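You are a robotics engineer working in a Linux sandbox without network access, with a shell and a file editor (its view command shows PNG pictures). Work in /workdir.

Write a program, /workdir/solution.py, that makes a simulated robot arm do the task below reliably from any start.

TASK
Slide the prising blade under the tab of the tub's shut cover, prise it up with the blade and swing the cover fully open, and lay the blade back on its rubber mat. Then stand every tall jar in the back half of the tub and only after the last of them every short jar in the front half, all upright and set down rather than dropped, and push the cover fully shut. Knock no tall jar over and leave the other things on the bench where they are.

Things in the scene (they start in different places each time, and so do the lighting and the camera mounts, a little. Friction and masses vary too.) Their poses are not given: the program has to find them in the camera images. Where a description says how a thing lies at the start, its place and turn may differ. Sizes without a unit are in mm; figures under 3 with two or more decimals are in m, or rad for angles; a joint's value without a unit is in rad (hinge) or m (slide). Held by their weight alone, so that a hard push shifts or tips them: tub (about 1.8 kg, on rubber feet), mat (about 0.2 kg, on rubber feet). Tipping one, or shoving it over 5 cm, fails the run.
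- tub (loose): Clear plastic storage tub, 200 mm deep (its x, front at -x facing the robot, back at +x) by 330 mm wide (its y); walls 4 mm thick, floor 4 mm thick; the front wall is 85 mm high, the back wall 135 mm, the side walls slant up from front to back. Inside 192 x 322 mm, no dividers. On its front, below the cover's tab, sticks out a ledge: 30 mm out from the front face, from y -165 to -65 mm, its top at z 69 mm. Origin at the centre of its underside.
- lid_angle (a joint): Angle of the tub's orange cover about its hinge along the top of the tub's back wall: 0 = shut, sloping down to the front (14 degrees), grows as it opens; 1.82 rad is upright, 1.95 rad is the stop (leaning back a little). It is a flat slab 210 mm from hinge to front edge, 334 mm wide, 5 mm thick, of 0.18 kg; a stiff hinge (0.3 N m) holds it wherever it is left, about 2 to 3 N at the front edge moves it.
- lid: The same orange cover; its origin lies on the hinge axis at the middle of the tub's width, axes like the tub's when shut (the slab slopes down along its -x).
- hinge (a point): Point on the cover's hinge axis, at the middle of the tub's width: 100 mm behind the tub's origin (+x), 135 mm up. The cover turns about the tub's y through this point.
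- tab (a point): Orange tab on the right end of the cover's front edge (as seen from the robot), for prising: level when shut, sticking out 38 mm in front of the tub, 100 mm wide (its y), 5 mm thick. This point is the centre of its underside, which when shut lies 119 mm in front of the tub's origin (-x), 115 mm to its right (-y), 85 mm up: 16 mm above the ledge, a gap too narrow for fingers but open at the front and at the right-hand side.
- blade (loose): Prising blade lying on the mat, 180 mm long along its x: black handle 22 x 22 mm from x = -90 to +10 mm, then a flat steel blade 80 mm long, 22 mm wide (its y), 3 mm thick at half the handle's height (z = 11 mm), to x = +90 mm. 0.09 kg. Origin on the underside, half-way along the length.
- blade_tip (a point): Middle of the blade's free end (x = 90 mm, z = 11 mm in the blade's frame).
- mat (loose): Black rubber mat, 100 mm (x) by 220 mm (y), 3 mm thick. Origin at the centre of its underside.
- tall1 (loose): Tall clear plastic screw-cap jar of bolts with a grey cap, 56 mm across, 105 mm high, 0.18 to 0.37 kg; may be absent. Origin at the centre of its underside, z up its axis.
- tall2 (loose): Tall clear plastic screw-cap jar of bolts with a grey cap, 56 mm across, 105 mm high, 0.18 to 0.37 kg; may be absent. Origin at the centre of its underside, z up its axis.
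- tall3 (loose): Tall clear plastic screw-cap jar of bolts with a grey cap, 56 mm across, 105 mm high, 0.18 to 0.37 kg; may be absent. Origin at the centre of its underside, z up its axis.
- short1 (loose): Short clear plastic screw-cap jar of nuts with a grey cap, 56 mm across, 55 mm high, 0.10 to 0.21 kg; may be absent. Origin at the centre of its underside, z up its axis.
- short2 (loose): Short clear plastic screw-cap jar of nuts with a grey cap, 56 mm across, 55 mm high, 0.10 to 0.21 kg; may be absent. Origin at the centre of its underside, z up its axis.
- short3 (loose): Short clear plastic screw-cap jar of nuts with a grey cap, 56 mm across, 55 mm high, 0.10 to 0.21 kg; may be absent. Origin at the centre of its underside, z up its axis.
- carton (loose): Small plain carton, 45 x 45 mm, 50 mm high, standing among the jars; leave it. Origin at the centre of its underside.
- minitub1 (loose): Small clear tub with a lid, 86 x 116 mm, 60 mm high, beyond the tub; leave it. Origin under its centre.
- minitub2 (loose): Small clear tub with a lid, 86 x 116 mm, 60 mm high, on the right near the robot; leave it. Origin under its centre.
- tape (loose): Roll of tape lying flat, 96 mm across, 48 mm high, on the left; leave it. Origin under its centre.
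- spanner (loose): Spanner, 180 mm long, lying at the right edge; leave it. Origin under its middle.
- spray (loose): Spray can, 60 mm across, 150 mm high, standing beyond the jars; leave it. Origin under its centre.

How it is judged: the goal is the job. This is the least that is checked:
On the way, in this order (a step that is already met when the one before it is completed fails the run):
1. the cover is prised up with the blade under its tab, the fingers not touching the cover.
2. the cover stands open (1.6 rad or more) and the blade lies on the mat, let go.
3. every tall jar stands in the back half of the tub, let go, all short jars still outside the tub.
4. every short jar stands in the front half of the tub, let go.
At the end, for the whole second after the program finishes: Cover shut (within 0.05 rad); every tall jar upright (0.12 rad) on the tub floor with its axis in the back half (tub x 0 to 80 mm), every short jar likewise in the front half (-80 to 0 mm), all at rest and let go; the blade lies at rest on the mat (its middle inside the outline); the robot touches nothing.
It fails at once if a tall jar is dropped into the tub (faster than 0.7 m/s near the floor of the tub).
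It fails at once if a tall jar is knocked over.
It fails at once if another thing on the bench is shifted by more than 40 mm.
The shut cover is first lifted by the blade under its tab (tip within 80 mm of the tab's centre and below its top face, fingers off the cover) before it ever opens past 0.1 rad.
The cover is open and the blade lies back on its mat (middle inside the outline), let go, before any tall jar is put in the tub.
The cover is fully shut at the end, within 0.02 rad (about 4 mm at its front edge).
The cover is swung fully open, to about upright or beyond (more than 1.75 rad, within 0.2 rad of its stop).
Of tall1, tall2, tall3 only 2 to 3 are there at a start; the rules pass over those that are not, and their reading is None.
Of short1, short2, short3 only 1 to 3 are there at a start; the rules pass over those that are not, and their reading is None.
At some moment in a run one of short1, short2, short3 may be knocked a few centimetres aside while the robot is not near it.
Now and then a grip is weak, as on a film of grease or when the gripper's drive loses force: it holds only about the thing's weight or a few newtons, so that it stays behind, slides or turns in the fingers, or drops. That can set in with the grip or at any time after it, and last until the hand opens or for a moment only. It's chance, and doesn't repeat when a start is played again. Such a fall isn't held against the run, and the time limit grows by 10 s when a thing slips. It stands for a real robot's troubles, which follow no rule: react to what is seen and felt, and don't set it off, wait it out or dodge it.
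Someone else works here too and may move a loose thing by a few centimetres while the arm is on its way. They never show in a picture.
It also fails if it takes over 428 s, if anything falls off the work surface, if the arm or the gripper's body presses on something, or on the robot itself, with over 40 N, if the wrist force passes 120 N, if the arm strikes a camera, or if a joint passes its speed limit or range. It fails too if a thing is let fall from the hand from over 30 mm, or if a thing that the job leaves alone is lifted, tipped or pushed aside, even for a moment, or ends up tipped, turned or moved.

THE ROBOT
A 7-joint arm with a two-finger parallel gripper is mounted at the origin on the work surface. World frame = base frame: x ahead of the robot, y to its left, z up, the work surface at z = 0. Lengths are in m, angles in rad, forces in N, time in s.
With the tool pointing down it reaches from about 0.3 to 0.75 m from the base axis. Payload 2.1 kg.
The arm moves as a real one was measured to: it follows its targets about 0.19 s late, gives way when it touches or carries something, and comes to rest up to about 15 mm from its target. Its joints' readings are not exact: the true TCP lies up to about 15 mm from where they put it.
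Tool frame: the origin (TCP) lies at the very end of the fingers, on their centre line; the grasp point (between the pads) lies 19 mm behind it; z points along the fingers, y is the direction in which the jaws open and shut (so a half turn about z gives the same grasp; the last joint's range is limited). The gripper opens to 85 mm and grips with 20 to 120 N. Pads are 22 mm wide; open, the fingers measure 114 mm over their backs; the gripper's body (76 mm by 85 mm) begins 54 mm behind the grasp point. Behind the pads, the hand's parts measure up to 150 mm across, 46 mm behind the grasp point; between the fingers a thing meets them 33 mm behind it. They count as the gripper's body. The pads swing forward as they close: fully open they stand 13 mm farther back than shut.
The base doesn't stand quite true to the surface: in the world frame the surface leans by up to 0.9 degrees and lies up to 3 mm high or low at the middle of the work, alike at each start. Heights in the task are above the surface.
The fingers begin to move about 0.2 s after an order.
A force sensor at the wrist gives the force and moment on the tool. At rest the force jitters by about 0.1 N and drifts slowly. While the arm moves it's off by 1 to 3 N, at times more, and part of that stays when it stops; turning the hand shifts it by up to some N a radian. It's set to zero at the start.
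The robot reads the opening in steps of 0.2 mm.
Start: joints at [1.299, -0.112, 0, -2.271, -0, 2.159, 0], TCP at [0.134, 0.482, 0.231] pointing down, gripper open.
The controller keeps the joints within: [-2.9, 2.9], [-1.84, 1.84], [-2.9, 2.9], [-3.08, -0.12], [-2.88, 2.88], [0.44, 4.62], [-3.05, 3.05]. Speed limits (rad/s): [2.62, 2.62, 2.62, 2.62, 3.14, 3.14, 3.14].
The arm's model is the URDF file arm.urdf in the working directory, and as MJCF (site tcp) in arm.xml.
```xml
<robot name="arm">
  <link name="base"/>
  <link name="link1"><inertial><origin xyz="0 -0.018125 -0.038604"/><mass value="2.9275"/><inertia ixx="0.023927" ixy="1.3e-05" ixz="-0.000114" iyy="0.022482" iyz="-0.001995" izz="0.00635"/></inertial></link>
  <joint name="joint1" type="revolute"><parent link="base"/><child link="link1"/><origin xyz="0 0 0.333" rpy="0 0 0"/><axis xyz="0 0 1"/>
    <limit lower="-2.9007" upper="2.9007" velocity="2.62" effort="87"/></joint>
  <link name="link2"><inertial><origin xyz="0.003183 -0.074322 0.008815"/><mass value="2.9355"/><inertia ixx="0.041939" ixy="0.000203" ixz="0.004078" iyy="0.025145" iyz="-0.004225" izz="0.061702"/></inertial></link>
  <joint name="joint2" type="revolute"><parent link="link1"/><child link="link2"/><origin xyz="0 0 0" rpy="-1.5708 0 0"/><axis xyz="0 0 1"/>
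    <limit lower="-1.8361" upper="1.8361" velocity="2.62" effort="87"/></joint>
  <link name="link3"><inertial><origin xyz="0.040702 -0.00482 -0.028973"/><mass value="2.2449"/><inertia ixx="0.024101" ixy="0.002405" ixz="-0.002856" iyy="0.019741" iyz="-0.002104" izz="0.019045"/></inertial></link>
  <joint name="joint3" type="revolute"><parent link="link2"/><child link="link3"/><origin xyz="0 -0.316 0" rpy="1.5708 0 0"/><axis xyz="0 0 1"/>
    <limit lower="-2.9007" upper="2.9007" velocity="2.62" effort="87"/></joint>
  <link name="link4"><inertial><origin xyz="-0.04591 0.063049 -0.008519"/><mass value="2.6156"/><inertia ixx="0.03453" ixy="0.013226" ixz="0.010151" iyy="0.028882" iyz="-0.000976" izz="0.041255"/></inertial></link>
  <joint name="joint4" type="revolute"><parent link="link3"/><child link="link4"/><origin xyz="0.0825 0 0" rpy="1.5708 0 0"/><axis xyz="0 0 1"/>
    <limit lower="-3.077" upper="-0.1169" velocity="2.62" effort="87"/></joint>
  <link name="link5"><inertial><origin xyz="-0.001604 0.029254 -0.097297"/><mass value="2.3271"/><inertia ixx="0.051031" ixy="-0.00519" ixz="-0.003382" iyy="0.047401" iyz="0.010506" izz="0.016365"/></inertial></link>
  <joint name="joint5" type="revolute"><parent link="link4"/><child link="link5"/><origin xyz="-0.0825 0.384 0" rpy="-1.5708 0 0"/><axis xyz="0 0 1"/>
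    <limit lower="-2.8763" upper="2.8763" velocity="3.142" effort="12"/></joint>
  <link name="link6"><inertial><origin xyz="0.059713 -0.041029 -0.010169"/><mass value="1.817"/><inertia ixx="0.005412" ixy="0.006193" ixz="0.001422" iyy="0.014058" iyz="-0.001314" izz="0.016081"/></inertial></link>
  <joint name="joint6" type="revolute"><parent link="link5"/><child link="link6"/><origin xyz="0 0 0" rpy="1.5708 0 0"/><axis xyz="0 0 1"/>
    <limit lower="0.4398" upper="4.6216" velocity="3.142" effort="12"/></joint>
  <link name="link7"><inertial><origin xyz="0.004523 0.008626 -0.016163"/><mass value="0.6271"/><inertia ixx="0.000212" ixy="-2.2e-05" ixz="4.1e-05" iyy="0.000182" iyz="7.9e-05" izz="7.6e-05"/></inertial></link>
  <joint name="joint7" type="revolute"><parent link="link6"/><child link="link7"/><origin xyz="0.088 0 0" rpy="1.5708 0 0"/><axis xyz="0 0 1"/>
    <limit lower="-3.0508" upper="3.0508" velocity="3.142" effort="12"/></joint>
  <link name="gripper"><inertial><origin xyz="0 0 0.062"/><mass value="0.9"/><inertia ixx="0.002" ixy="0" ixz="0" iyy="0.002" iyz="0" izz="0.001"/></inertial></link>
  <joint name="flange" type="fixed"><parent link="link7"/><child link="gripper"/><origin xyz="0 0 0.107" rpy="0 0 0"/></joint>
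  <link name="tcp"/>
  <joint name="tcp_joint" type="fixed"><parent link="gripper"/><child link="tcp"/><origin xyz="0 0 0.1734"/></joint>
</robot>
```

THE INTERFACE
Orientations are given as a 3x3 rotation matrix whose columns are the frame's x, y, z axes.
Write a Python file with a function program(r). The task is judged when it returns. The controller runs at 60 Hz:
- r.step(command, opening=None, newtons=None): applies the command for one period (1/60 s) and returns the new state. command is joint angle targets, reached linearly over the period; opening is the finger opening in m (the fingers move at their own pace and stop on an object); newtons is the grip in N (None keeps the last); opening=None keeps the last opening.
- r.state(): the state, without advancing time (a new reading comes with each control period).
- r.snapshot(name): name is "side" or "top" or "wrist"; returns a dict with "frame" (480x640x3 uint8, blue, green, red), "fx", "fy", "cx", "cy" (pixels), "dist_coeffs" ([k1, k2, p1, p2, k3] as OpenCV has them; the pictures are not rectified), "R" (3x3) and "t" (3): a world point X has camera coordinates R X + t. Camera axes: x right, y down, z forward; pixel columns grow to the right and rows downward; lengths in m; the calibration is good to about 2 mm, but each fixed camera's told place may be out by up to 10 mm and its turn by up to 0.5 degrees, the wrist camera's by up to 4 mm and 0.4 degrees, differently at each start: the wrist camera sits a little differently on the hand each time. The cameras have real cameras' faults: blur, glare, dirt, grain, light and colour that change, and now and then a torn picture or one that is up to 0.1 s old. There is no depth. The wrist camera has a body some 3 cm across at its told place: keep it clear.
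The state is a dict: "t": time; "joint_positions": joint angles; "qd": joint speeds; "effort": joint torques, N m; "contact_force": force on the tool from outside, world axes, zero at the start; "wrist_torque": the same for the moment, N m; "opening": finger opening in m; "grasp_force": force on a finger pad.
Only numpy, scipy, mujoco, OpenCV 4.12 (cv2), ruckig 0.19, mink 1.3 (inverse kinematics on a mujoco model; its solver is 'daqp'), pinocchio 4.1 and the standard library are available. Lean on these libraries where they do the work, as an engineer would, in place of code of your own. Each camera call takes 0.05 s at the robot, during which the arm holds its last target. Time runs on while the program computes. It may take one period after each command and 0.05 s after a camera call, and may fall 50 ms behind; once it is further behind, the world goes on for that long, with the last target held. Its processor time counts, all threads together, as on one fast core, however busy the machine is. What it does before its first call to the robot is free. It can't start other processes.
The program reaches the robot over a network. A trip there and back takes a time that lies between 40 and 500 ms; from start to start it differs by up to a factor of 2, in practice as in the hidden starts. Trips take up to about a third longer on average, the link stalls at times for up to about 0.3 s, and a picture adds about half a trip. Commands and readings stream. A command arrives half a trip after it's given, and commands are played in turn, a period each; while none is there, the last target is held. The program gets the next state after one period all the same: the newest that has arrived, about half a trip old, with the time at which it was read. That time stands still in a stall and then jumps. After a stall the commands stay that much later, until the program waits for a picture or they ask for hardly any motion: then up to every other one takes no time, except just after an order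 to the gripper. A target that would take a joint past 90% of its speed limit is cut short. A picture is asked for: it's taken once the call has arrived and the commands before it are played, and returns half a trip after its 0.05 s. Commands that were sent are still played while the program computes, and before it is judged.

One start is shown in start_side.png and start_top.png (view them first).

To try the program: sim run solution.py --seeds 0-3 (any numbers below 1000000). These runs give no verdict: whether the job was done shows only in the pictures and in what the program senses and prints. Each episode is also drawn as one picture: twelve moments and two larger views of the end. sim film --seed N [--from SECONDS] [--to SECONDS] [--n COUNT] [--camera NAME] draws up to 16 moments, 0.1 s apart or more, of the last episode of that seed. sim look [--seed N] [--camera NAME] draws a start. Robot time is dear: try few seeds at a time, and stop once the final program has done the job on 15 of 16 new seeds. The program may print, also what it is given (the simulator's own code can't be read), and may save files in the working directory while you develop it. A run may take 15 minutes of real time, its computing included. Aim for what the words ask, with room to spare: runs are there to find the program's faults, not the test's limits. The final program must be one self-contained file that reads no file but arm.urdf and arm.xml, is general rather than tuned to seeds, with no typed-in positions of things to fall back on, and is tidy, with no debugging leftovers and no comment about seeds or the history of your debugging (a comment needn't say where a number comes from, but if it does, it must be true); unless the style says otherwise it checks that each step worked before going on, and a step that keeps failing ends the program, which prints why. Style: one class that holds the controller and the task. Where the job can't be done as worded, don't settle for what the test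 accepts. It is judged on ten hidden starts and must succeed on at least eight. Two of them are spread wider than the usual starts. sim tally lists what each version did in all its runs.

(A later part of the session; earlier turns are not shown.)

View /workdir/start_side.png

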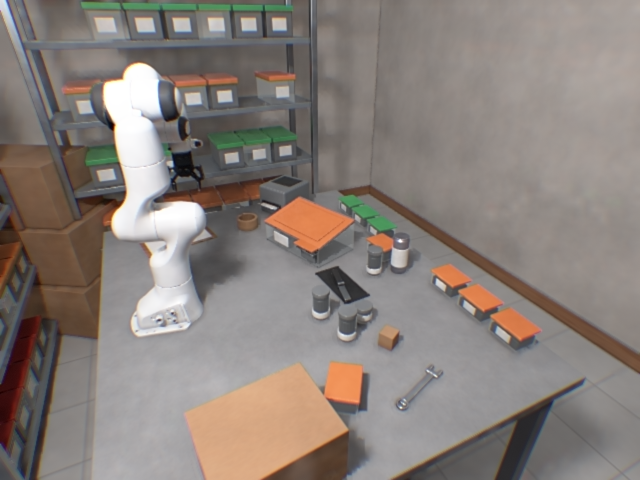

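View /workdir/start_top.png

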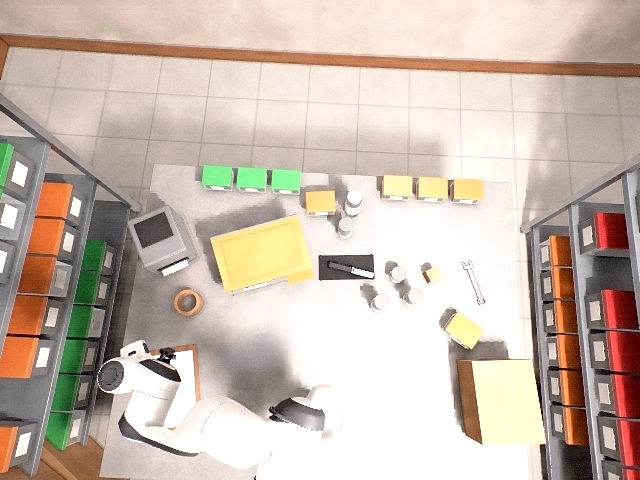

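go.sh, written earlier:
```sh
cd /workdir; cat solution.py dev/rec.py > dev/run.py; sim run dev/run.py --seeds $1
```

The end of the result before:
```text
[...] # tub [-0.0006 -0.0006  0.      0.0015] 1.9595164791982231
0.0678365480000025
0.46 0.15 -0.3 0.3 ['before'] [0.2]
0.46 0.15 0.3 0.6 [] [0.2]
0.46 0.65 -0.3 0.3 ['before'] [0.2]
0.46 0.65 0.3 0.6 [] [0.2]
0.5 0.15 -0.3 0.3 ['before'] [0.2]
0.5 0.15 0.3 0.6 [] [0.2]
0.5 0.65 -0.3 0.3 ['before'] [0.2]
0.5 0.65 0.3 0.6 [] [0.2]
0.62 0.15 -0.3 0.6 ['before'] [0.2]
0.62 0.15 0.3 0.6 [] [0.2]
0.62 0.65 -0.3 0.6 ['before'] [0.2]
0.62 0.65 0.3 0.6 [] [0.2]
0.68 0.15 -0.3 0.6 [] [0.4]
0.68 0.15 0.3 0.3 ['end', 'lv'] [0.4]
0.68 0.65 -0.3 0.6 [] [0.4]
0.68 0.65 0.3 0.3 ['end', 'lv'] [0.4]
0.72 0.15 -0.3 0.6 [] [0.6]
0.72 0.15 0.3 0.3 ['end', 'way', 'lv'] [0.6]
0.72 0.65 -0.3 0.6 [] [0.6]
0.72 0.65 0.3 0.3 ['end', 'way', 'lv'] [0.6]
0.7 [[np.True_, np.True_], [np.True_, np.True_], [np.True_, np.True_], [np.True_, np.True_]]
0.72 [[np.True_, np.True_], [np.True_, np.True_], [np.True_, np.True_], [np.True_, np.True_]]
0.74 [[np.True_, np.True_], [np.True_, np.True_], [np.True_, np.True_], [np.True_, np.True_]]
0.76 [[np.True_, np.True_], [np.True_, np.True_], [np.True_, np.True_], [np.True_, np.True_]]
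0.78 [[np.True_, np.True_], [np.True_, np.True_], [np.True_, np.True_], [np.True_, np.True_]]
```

```bash
cd /workdir; mkdir -p looks; time (for s in 3 $(seq 100 179); do f=$(sim look --seed $s --camera top | sed 's/picture: //'); mv $f looks/$s.png; done)
cat > dev/spread.py <<'E'
from off import *
import glob
log,p=pickle.load(open('data/sv0.pkl','rb')); c=p[1]; K=np.array([[c['fx'],0,c['cx']],[0,c['fy'],c['cy']],[0,0,1]]); C=-c['R'].T@c['t']
def back(uv,z):
    d=np.c_[cv2.undistortPoints(np.array(uv,float)[:,None],K,c['dist_coeffs'])[:,0],np.ones(len(uv))]@c['R']; return (C+d*((z-C[2])/d[:,2:]))[:,:2]
def feat(f):
    im=cv2.GaussianBlur(cv2.imread(f),(0,0),1).astype(float); b,g,r=im.transpose(2,0,1); roi=np.zeros_like(b,bool); roi[120:330,170:530]=1
    G=((g-r>35)&(g-b>15)&roi); O=(r-b>60)&roi
    n,lab,st,ce=cv2.connectedComponentsWithStats(cv2.morphologyEx(O.astype(np.uint8),cv2.MORPH_OPEN,np.ones((3,3))))
    big=1+st[1:,4].argmax(); gy,gx=np.nonzero(G); gc=np.array([gx.mean(),gy.mean()])
    o=[i for i in range(1,n) if ce[i,0]>gc[0]+125 and ce[i,1]<gc[1]+45 and st[i,4]>250]; oy,ox=np.nonzero(np.isin(lab,o)); y,x=np.nonzero(lab==big)
    return gc@[1,1j],ox.mean()+1j*oy.mean(),x+1j*y
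g0,o0,_=feat('looks/3.png'); out=[]
for f in sorted(glob.glob('looks/*.png')):
    try: g,o,l=feat(f)
    except Exception: continue
    k=(o0-g0)/(o-g)
    if not abs(abs(k)-1)<.05: continue
    l=g0+(l-g)*k; X=back(np.c_[l.real,l.imag],.112); m=X.mean(0); w,v=np.linalg.eigh(np.cov(X.T)); yaw=np.arctan(v[1,0]/v[0,0])
    if abs(len(l)/4900-1)<.2: out.append([int(f[6:-4]),*m,yaw])
out=np.array(out); out[:,1:]+=np.array([.482,.252,.396])-out[out[:,0]==3,1:]
tab=np.array([np.hypot(*placed(np.r_[o[1:3],0,o[3]],(-.16,-.12,0))[:2]) for o in out])
print(len(out)); print(np.percentile(np.c_[out[:,1:],np.hypot(out[:,1],out[:,2]),tab],[0,5,25,50,75,95,100],axis=0)); print(out[np.argsort(tab)[[0,1,2,3,-3,-2,-1]]])
E
python dev/spread.py 2>/dev/null
```

```text
8
[[0.482  0.0393 0.3032 0.5439 0.3889]
 [0.4861 0.0418 0.3188 0.5492 0.3954]
 [0.4989 0.1677 0.3498 0.5591 0.4134]
 [0.5136 0.2335 0.3847 0.5651 0.4198]
 [0.5709 0.2541 0.4749 0.5869 0.4652]
 [0.629  0.2615 0.7498 0.6407 0.5993]
 [0.6566 0.2622 0.877  0.6578 0.6661]]
[[  3.       0.482    0.252    0.396 ]
 [146.       0.5083   0.2491   0.3505]
 [174.       0.5189   0.2081   0.3734]
 [178.       0.5006   0.2602   0.462 ]
 [102.       0.5687   0.2179   0.3478]
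 [156.       0.5777   0.0465   0.3032]
 [130.       0.6566   0.0393   0.877 ]]

real	3m56.911s
user	0m2.401s
sys	0m0.639s
```

```bash
cd /workdir; sed -i 's/    if not abs(abs(k)-1)<.05: continue/    if not abs(abs(k)-1)<.06: continue/; s/if abs(len(l)\/4900-1)<.2:/if abs(len(l)\/len(_)-1)<.15:/; s/ce\[i,0\]>gc\[0\]+125 and ce\[i,1\]<gc\[1\]+45 and st\[i,4\]>250/ce[i,0]>gc[0]+115 and ce[i,1]<gc[1]+35 and st[i,4]>200/' dev/spread.py; python dev/spread.py 2>/dev/null
```

```text
35
[[0.4765 0.0393 0.299  0.5226 0.3889]
 [0.4851 0.085  0.3017 0.5527 0.3966]
 [0.5091 0.1899 0.3492 0.5638 0.4143]
 [0.5294 0.2292 0.4205 0.5755 0.4377]
 [0.5687 0.254  0.4625 0.6057 0.4755]
 [0.5924 0.2858 0.887  0.6214 0.5743]
 [0.6566 0.2966 0.9871 0.6578 0.6661]]
[[  3.       0.482    0.252    0.396 ]
 [147.       0.4765   0.2966   0.3962]
 [148.       0.4871   0.1894   0.4603]
 [169.       0.4864   0.2816   0.4424]
 [149.       0.5578   0.1418   0.9105]
 [138.       0.5938   0.1015   0.9871]
 [130.       0.6566   0.0393   0.877 ]]
```

```bash
cd /workdir; python -c "
import cv2,numpy as np
ims=[]
for i in range(100,180):
    a=cv2.imread(f'looks/{i}.png')[150:390,170:490]; a=cv2.resize(a,(240,180),interpolation=cv2.INTER_AREA); cv2.putText(a,str(i),(2,175),0,.5,(255,0,0),2); ims.append(a)
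cv2.imwrite('pics/m.png',np.vstack([np.hstack(ims[i:i+8]) for i in range(0,80,8)]))"
```

View /workdir/pics/m.png

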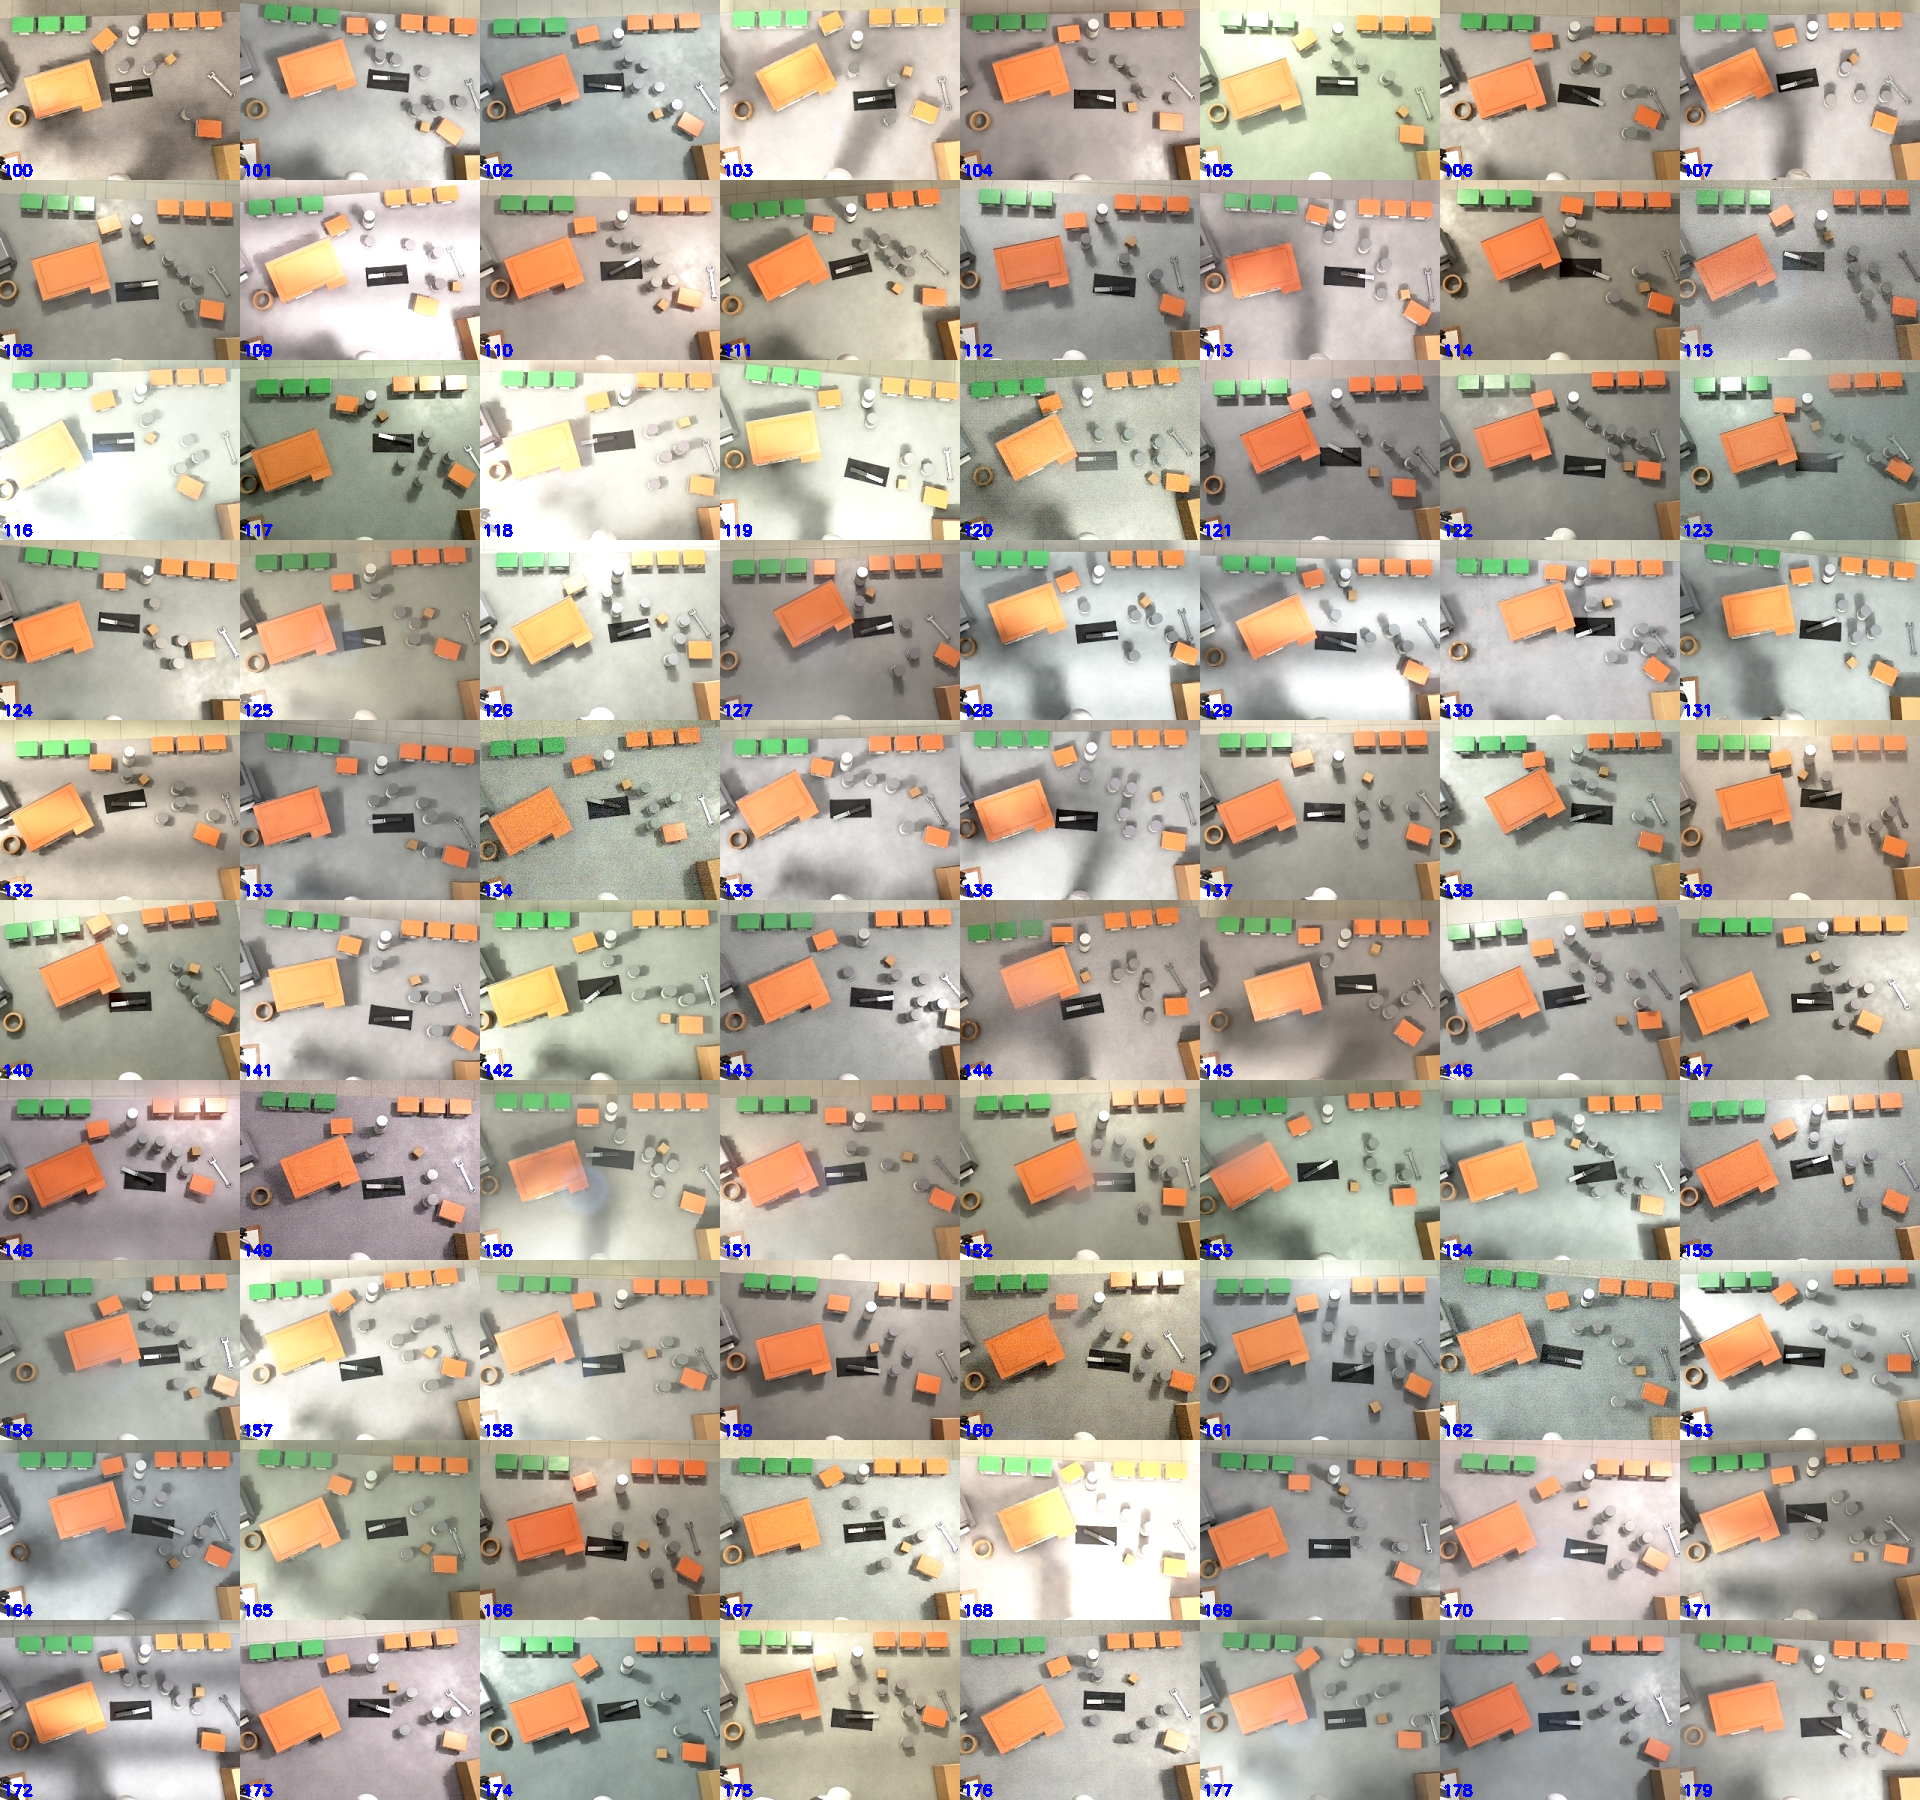

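```bash
cd /workdir; python - <<'E'
s=open('solution.py').read()
def rep(a,b):
    global s
    assert s.count(a)==1,(a,s.count(a))
    s=s.replace(a,b)
def between(a,b,new):
    global s
    i=s.index(a); j=s.index(b,i); s=s[:i]+new+s[j:]
rep('def hand_clearance(pose, opening, obstacles):','def hand_clearance(pose, opening, obstacles, with_blade=False):')
rep('''    x, y, z = local(pose, obstacles).T
''','''    parts += [(-0.120, 0.060, 0, 0.011, -0.003)] * with_blade
    x, y, z = local(pose, obstacles).T
''')
rep('-2.97 < q[3]','-2.99 < q[3]');rep('np.arange(0.3, 1.3, 0.1)','np.arange(0.3, 1.45, 0.1)')
rep('under - 1.5 * RUN_UP, slant), SLOW))','under - RUN_UP, slant), SLOW))')
rep('''                return -1
''','''                return slant - 10
''')
between('        def release_pose():','        if self.holds(BLADE_WIDTH) and self.tool','''        def merit(way):
            pose = self.blade_grasp(way)
            room = min(hand_clearance(pose, 0.044, self.obstacles(pose), with_blade=True), 0.015)
            return room - 0.1 * np.linalg.norm((way - self.mat)[:2]) - 0.0005 * abs(pose[3] - self.pose_at()[3])

        def aim_at_mat():
            self.blade = max((np.r_[placed(self.mat, (x, y, MAT_TOP)), self.mat[3] + turn] for turn in (np.pi / 2, -np.pi / 2)
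                              for x in (0, -0.02, 0.02) for y in (0, -0.02, 0.02)), key=merit)

''')
s=s.replace('release_pose()','self.blade_grasp(self.blade)')
rep('grasp = hand_pose(placed(self.blade, BLADE_GRIP), self.blade[3] + np.pi)','grasp = self.blade_grasp(self.blade)')
rep('''    def spot_blade(self):''','''    @staticmethod
    def blade_grasp(blade):
        """The hand pose that holds a blade by its handle, the camera over the steel."""
        return hand_pose(placed(blade, BLADE_GRIP), blade[3] + np.pi)

    def spot_blade(self):''')
rep('"""Takes the blade by its handle, the camera over the steel; tells','"""Grips the blade and lifts it a little; tells')
rep('clearance {hand_clearance(grasp, self.opening, obstacles)}','clearance {hand_clearance(grasp, self.opening, obstacles)} {hand_clearance(grasp, 0.02, obstacles, True)}')
rep('axis=1) < 0.15]','axis=1) < 0.16]')
open('solution.py','w').write(s)
E
sh dev/go.sh 114,127,130,111 > log2.txt; cat log2.txt | cut -c1-170 | grep -v '# mat\|in hand\|# at \|# sees'
```

```text
seed 114: ran (231.91 s, 7.24 s of it while the program computed)
  peaks (forces smoothed over 0.04 s; joint_speed as a share of its limit): {'wrist_N': 51.46, 'joint_speed': 0.45}; upsets: ['short3 knocked at 55.1 s']
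  printed:
      21.3 s  found 2 tall and 1 short jars
      27.2 s  # blade [ 0.4956 -0.1985  0.0028  4.3955] clearance 0.03 0.03
      30.6 s  # close [ 0.0002  0.0025 -0.0003]
      41.0 s  # tub [ 0.002  -0.0001  0.     -0.0126] 0.002973818304379786
      45.3 s  # touch True 0.0014820909251188757
      51.4 s  # inserted True [-0.1055 -0.1201  0.0754] 0.0007415717143661876
      61.9 s  # swung [ 0.1223 -0.1203  0.3441] [ 0.128  -0.12    0.3452]
      69.2 s  # laid True [ 0.0005  0.      0.0015  0.0001 -0.0009]
      73.2 s  # blade on mat at [0.0012 0.0017 0.0037]
      77.0 s  # tub [-0.0045  0.0028  0.      0.014 ] 1.9507389097010814
      77.0 s  the cover stands at 1.95 rad
      81.1 s  # jar [ 0.3683 -0.2936  0.1045] room 0.018 opening 0.084 turn 0.004425731673767697
      83.0 s  # close [(array([0.0001, 0.0007, 0.0006]), 1.47)]
      92.0 s  # tub [ 0.0043 -0.002   0.     -0.0051] 1.954347341314803
      98.5 s  # down [0.0012 0.0002 0.0021 0.0004 0.005 ] 0.054119
     102.6 s  # tub [-0.0029  0.0008  0.      0.0048] 1.9506994649452272
     102.6 s  # placed [(array([ 0.0505, -0.0022,  0.1099]), 1.38)]
     106.7 s  # jar [ 0.5054 -0.4306  0.1041] room 0.017947836287531146 opening 0.084 turn 0.0030678788195283024
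     108.8 s  # close [(array([ 0.    ,  0.0002, -0.0001]), 1.5)]
     117.7 s  # tub [ 0.0031 -0.0017  0.     -0.0016] 1.9544423583082913
     124.0 s  # down [ 0.0014  0.0004  0.0026 -0.0001  0.0047] 0.054119
     128.1 s  # tub [-0.0029  0.0023  0.     -0.0004] 1.9506255009892024
     128.1 s  # placed [(array([0.0514, 0.083 , 0.1093]), 1.41)]
     137.3 s  2 tall jars are stowed
     142.3 s  # jar [ 0.7422 -0.1392  0.0555] room 0.0 opening 0.084 turn 9.744150098045523e-05
     146.6 s  # close [(array([-0.002 , -0.0009,  0.0001]), 1.54)]
     147.7 s  the fingers met something
     150.0 s  # jar [ 0.7419 -0.1392  0.0559] room 0.0 opening 0.084 turn 7.327992135866546e-05
     154.2 s  # close [(array([-0.0023, -0.0009, -0.0002]), 1.5)]
     155.4 s  the fingers met something
     157.7 s  # jar [ 0.7415 -0.1394  0.0566] room 0.0 opening 0.084 turn 0.000246542002882294
     162.0 s  # close [(array([-0.0015, -0.0005, -0.0014]), 1.56)]
     163.2 s  the fingers met something
     165.5 s  # jar [ 0.7411 -0.1397  0.0571] room 0.0 opening 0.084 turn 0.0005576376585394727
     169.8 s  # close [(array([-0.0013, -0.0002, -0.0018]), 1.51)]
     170.9 s  the fingers met something
     173.3 s  # jar [ 0.7423 -0.139   0.055 ] room 0.0 opening 0.084 turn -0.001283382324565846
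     177.6 s  # close [(array([-0.0025, -0.0009,  0.0003]), 1.54)]
     178.8 s  the fingers met something
     181.1 s  # jar [ 0.7435 -0.1481  0.0537] room 0.0 opening 0.084 turn 0.01160047837767783
     185.3 s  # close [(array([-0.0007, -0.0008,  0.0013]), 1.65)]
     193.5 s  # tub [ 0.0023 -0.0014  0.     -0.0037] 1.9548431133911068
     199.6 s  # down [ 0.0013  0.0003  0.0021 -0.0001  0.0028] 0.053757
     203.9 s  # tub [-0.003   0.0022  0.      0.0007] 1.9506155968961039
     203.9 s  # placed [(array([-0.0447, -0.0039,  0.0611]), 1.22)]
     213.0 s  1 short jars are stowed
     216.9 s  # tub [-0.0018  0.0007  0.      0.0055] 1.9351844823671125
     216.9 s  the cover stands at 1.94 rad
     228.0 s  # pressed 0.0010263489503020556
     230.3 s  # tub [ 0.0021 -0.0035  0.     -0.0053] 0
     230.3 s  the cover stands at 0.00 rad
     230.3 s  done
    saved 11
seed 127: ran (40.46 s, 5.75 s of it while the program computed)
  peaks (forces smoothed over 0.04 s; joint_speed as a share of its limit): {'wrist_N': 1.86, 'joint_speed': 0.45}; upsets: ['short3 knocked at 31.7 s']
  printed:
      22.4 s  found 2 tall and 2 short jars
    Traceback (most recent call last):
      File "/workdir/dev/run.py", line 1305, in program
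        try: T.run()
             ~~~~~^^
      File "/workdir/dev/run.py", line 1281, in run
        self.open_cover()
        ~~~~~~~~~~~~~~~^^
      File "/workdir/dev/run.py", line 1025, in open_cover
        self.spot_blade()
        ~~~~~~~~~~~~~~~^^
      File "/workdir/dev/run.py", line 853, in spot_blade
        self.measure_mat(view)
        ~~~~~~~~~~~~~~~~^^^^^^
      File "/workdir/dev/run.py", line 825, in measure_mat
        for start in (self.mat, find_mat([view], grid)):
                                ~~~~~~~~^^^^^^^^^^^^^^
      File "/workdir/dev/run.py", line 375, in find_mat
        return best_pose(grid, np.arange(-1.55, 1.6, 0.07), lambda yaw: correlate(dark, area_kernel(grid, MAT_CORNERS, yaw, 3)))
      File "/workdir/dev/run.py", line 305, in best_pose
        _, xy, yaw = max(((*peak(score(yaw), grid), yaw) for yaw in yaws), key=lambda found: found[0])
                     ~~~^^^^^^^^^^^^^^^^^^^^^^^^^^^^^^^^^^^^^^^^^^^^^^^^^^^^^^^^^^^^^^^^^^^^^^^^^^^^^^
      File "/workdir/dev/run.py", line 305, in <genexpr>
        _, xy, yaw = max(((*peak(score(yaw), grid), yaw) for yaw in yaws), key=lambda found: found[0])
                                 ~~~~~^^^^^
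      File "/workdir/dev/run.py", line 375, in <lambda>
        return best_pose(grid, np.arange(-1.55, 1.6, 0.07), lambda yaw: correlate(dark, area_kernel(grid, MAT_CORNERS, yaw, 3)))
                                                                        ~~~~~~~~~^^^^^^^^^^^^^^^^^^^^^^^^^^^^^^^^^^^^^^^^^^^^^^
      File "/workdir/dev/run.py", line 271, in correlate
        return cv2.filter2D(field, -1, kernel.astype(np.float32), borderType=cv2.BORDER_CONSTANT)
               ~~~~~~~~~~~~^^^^^^^^^^^^^^^^^^^^^^^^^^^^^^^^^^^^^^^^^^^^^^^^^^^^^^^^^^^^^^^^^^^^^^
    cv2.error: OpenCV(4.12.0) :-1: error: (-5:Bad argument) in function 'filter2D'
    > Overload resolution failed:
    >  - src is not a numpy array, neither a scalar
    >  - Expected Ptr<cv::UMat> for argument 'src'
    
    
    saved 9
seed 130: ran (273.08 s, 8.18 s of it while the program computed)
  peaks (forces smoothed over 0.04 s; joint_speed as a share of its limit): {'wrist_N': 19.8, 'joint_speed': 0.45}; upsets: ['tub was moved 34 mm at 49.9 s', 'short1 knoc
  printed:
      21.2 s  found 3 tall and 2 short jars
      28.0 s  # blade [ 0.5381 -0.2187  0.0034  1.92  ] clearance 0.03 0.027109907493798466
      31.4 s  # close [-0.0004  0.0001 -0.0001]
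      40.4 s  # tub [ 0.0017  0.0001  0.     -0.0123] 0.0018608358627309218
      44.7 s  # touch True 0.001190252664079322
      51.4 s  # inserted False [-0.0964 -0.12    0.0769] 0.009819539714245332
      53.2 s  the blade did not go under the tab
      56.2 s  the tub has been moved
      56.2 s  # tub [0.0279 0.02   0.     0.0089] 0.002641269141006026
      60.6 s  # touch True 0.0014381197907555043
      66.7 s  # inserted True [-0.1047 -0.1197  0.0756] 0.001501715353366212
      77.3 s  # swung [ 0.1216 -0.121   0.3446] [ 0.128  -0.12    0.3452]
      84.9 s  # laid True [ 0.0007 -0.      0.002  -0.0012 -0.0006]
      89.0 s  # blade on mat at [ 0.0006 -0.      0.0037]
      92.9 s  # tub [-0.0021 -0.0009  0.      0.0043] 1.9684100577755534
      92.9 s  the cover stands at 1.97 rad
      97.0 s  # jar [ 0.5352 -0.4685  0.1046] room 0.018 opening 0.084 turn 0.2999137206673631
      99.1 s  # close [(array([-0.0001,  0.0001,  0.0001]), 1.72)]
     104.0 s  the grip on the jar is no good
     107.6 s  # jar [ 0.534  -0.4674  0.1049] room 0.018 opening 0.084 turn 0.2987335320705691
     109.3 s  # close [(array([ 0.0002,  0.0001, -0.0003]), 1.77)]
     113.7 s  the grip on the jar is no good
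     117.2 s  # jar [ 0.5354 -0.4682  0.1045] room 0.018 opening 0.084 turn 0.29837857115878363
     119.0 s  # close [(array([-0.0001,  0.0001,  0.0003]), 1.77)]
     127.8 s  # tub [ 0.0016  0.0011  0.     -0.0017] 1.9677351071616231
     134.3 s  # down [ 0.0013  0.0001  0.0022 -0.0001  0.0051] 0.054119
     138.4 s  # tub [-0.0016  0.0006  0.      0.0004] 1.9685217435606341
     138.4 s  # placed [(array([ 0.0513, -0.0016,  0.1093]), 1.68)]
     142.7 s  # jar [ 0.4355 -0.5049  0.1051] room 0.018 opening 0.084 turn 0.7464688743389511
     145.1 s  # close [(array([ 0.0001,  0.0006, -0.0001]), 1.49)]
     154.2 s  # tub [ 0.0015 -0.0004  0.     -0.0009] 1.9671036007048759
     160.1 s  # down [0.0016 0.0003 0.0032 0.0001 0.0056] 0.054119
     164.3 s  # tub [-0.0012  0.0002  0.      0.0009] 1.968170901355342
     164.3 s  # placed [(array([0.0523, 0.085 , 0.1099]), 1.61)]
     168.0 s  # jar [ 0.6713 -0.2109  0.1055] room 0.018 opening 0.084 turn -0.5970606109960341
     170.0 s  # close [(array([-0.0002,  0.0001,  0.0005]), 1.63)]
     178.7 s  # tub [ 0.0014 -0.0005  0.     -0.0007] 1.9674261330090805
     184.8 s  # down [0.0012 0.0002 0.003  0.     0.0049] 0.054119
     190.8 s  # tub [-0.0013  0.0006  0.      0.0007] 1.968336358545982
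     190.8 s  # placed [(array([ 0.0527, -0.0875,  0.1077]), 1.55)]
     190.8 s  3 tall jars are stowed
     194.9 s  # jar [ 0.4662 -0.4     0.053 ] room 0.018 opening 0.084 turn -0.0002869875311823922
     197.2 s  # close [(array([-0.0001, -0.    ,  0.0003]), 1.55)]
     206.2 s  # tub [ 0.001  -0.0008  0.     -0.0002] 1.9671552347549763
     213.2 s  # down [ 0.0016  0.0002  0.0011 -0.0001  0.0036] 0.053757
     217.5 s  # tub [-0.0009  0.0005  0.      0.0013] 1.968701078293183
     217.5 s  # placed [(array([-0.0449, -0.0004,  0.0585]), 1.67)]
     222.9 s  # jar [ 0.3373 -0.3072  0.0536] room 0.018 opening 0.084 turn 0.0016257006006957786
     225.0 s  # close [(array([-0.0004,  0.0004,  0.001 ]), 1.43)]
     234.1 s  # tub [ 0.0009  0.0001  0.     -0.0028] 1.9673713341970847
     240.9 s  # down [ 0.0017  0.0004  0.0014 -0.0002  0.0039] 0.053757
     245.3 s  # tub [-0.001   0.0001  0.      0.002 ] 1.9681548941269795
     245.3 s  # placed [(array([-0.0445,  0.0864,  0.0575]), 1.7)]
     254.5 s  2 short jars are stowed
     258.2 s  # tub [-0.0006 -0.0019  0.     -0.0001] 1.9725502736460008
     258.2 s  the cover stands at 1.97 rad
     269.1 s  # pressed 0.0014617013962986286
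     271.5 s  # tub [-0.0005 -0.0008  0.      0.0003] 0
     271.5 s  the cover stands at 0.00 rad
     271.5 s  done
    saved 12
seed 111: ran (167.02 s, 6.85 s of it while the program computed)
  peaks (forces smoothed over 0.04 s; joint_speed as a share of its limit): {'wrist_N': 8.9, 'joint_speed': 0.45}; upsets: ['short1 knocked at 13.7 s']
  printed:
      21.1 s  found 3 tall and 2 short jars
      27.6 s  # blade [ 0.5382 -0.1035  0.004   1.7911] clearance 0.02080657017837331 0.02080657017837331
      31.0 s  # close [-0.0004  0.0001 -0.0009]
      40.0 s  # tub [ 0.002  -0.0007  0.     -0.011 ] 0.0008905074455801721
      44.3 s  # touch True 0.001639422864575038
      50.4 s  # inserted True [-0.1057 -0.1196  0.0746] 0.0005096017001685466
      61.0 s  # swung [ 0.1218 -0.12    0.3447] [ 0.128  -0.12    0.3452]
      68.2 s  # laid True [ 0.0008 -0.      0.0024  0.0002 -0.0002]
      72.1 s  # blade on mat at [ 0.0014 -0.0007  0.004 ]
      76.0 s  # tub [-0.0031 -0.0003  0.      0.0123] 1.9622102053568997
      76.0 s  the cover stands at 1.96 rad
      81.4 s  # jar [ 0.6557 -0.2812  0.1062] room 0.018 opening 0.084 turn -0.2988258604548143
      83.2 s  # close [(array([-0.0001,  0.0003, -0.0001]), 1.64)]
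      87.5 s  the grip on the jar is no good
      91.0 s  # jar [ 0.656  -0.2819  0.1062] room 0.018 opening 0.084 turn -0.29807810980224075
      92.8 s  # close [(array([ 0.0001,  0.0001, -0.0002]), 1.7)]
     101.4 s  # tub [ 0.0014  0.0014  0.     -0.0025] 1.9597075158284298
     107.5 s  # down [ 0.0013  0.0004  0.0036 -0.0001  0.0056] 0.054119
     111.5 s  # tub [ 0.     -0.0004  0.      0.0009] 1.9621063921444641
     111.5 s  # placed [(array([ 0.0508, -0.0003,  0.1098]), 1.57)]
     115.7 s  # jar [ 0.5816 -0.4032  0.1046] room 0.018 opening 0.084 turn -0.0007417481726601505
     117.7 s  # close [(array([-0.0002,  0.0005,  0.0006]), 1.79)]
     126.7 s  # tub [ 0.      0.0002  0.     -0.0002] 1.9597073346354088
     133.2 s  # down [0.0012 0.0005 0.003  0.0002 0.005 ] 0.054119
     137.3 s  # tub [ 0.0002 -0.0005  0.     -0.0001] 1.9621821507556318
     137.3 s  # placed [(array([0.0497, 0.0868, 0.1112]), 1.55)]
     141.3 s  # jar [ 0.5402 -0.319   0.1044] room 0.017952558290933063 opening 0.084 turn -0.15095729655538848
     143.1 s  # close [(array([-0.0003,  0.0004,  0.0005]), 1.72)]
     151.7 s  # tub [-0.0003  0.0005  0.      0.0006] 1.9596269684857663
     157.8 s  # down [ 0.0012 -0.0001  0.0023 -0.0002  0.0049] 0.054119
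     165.5 s  stopped: the tub cannot be made out
    saved 10
seed 111 drawn, picture: /workdir/pics/film_21_111.png
seed 114 drawn, picture: /workdir/pics/film_21_114.png
seed 127 drawn, picture: /workdir/pics/film_21_127.png
seed 130 drawn, picture: /workdir/pics/film_21_130.png
4 run
```

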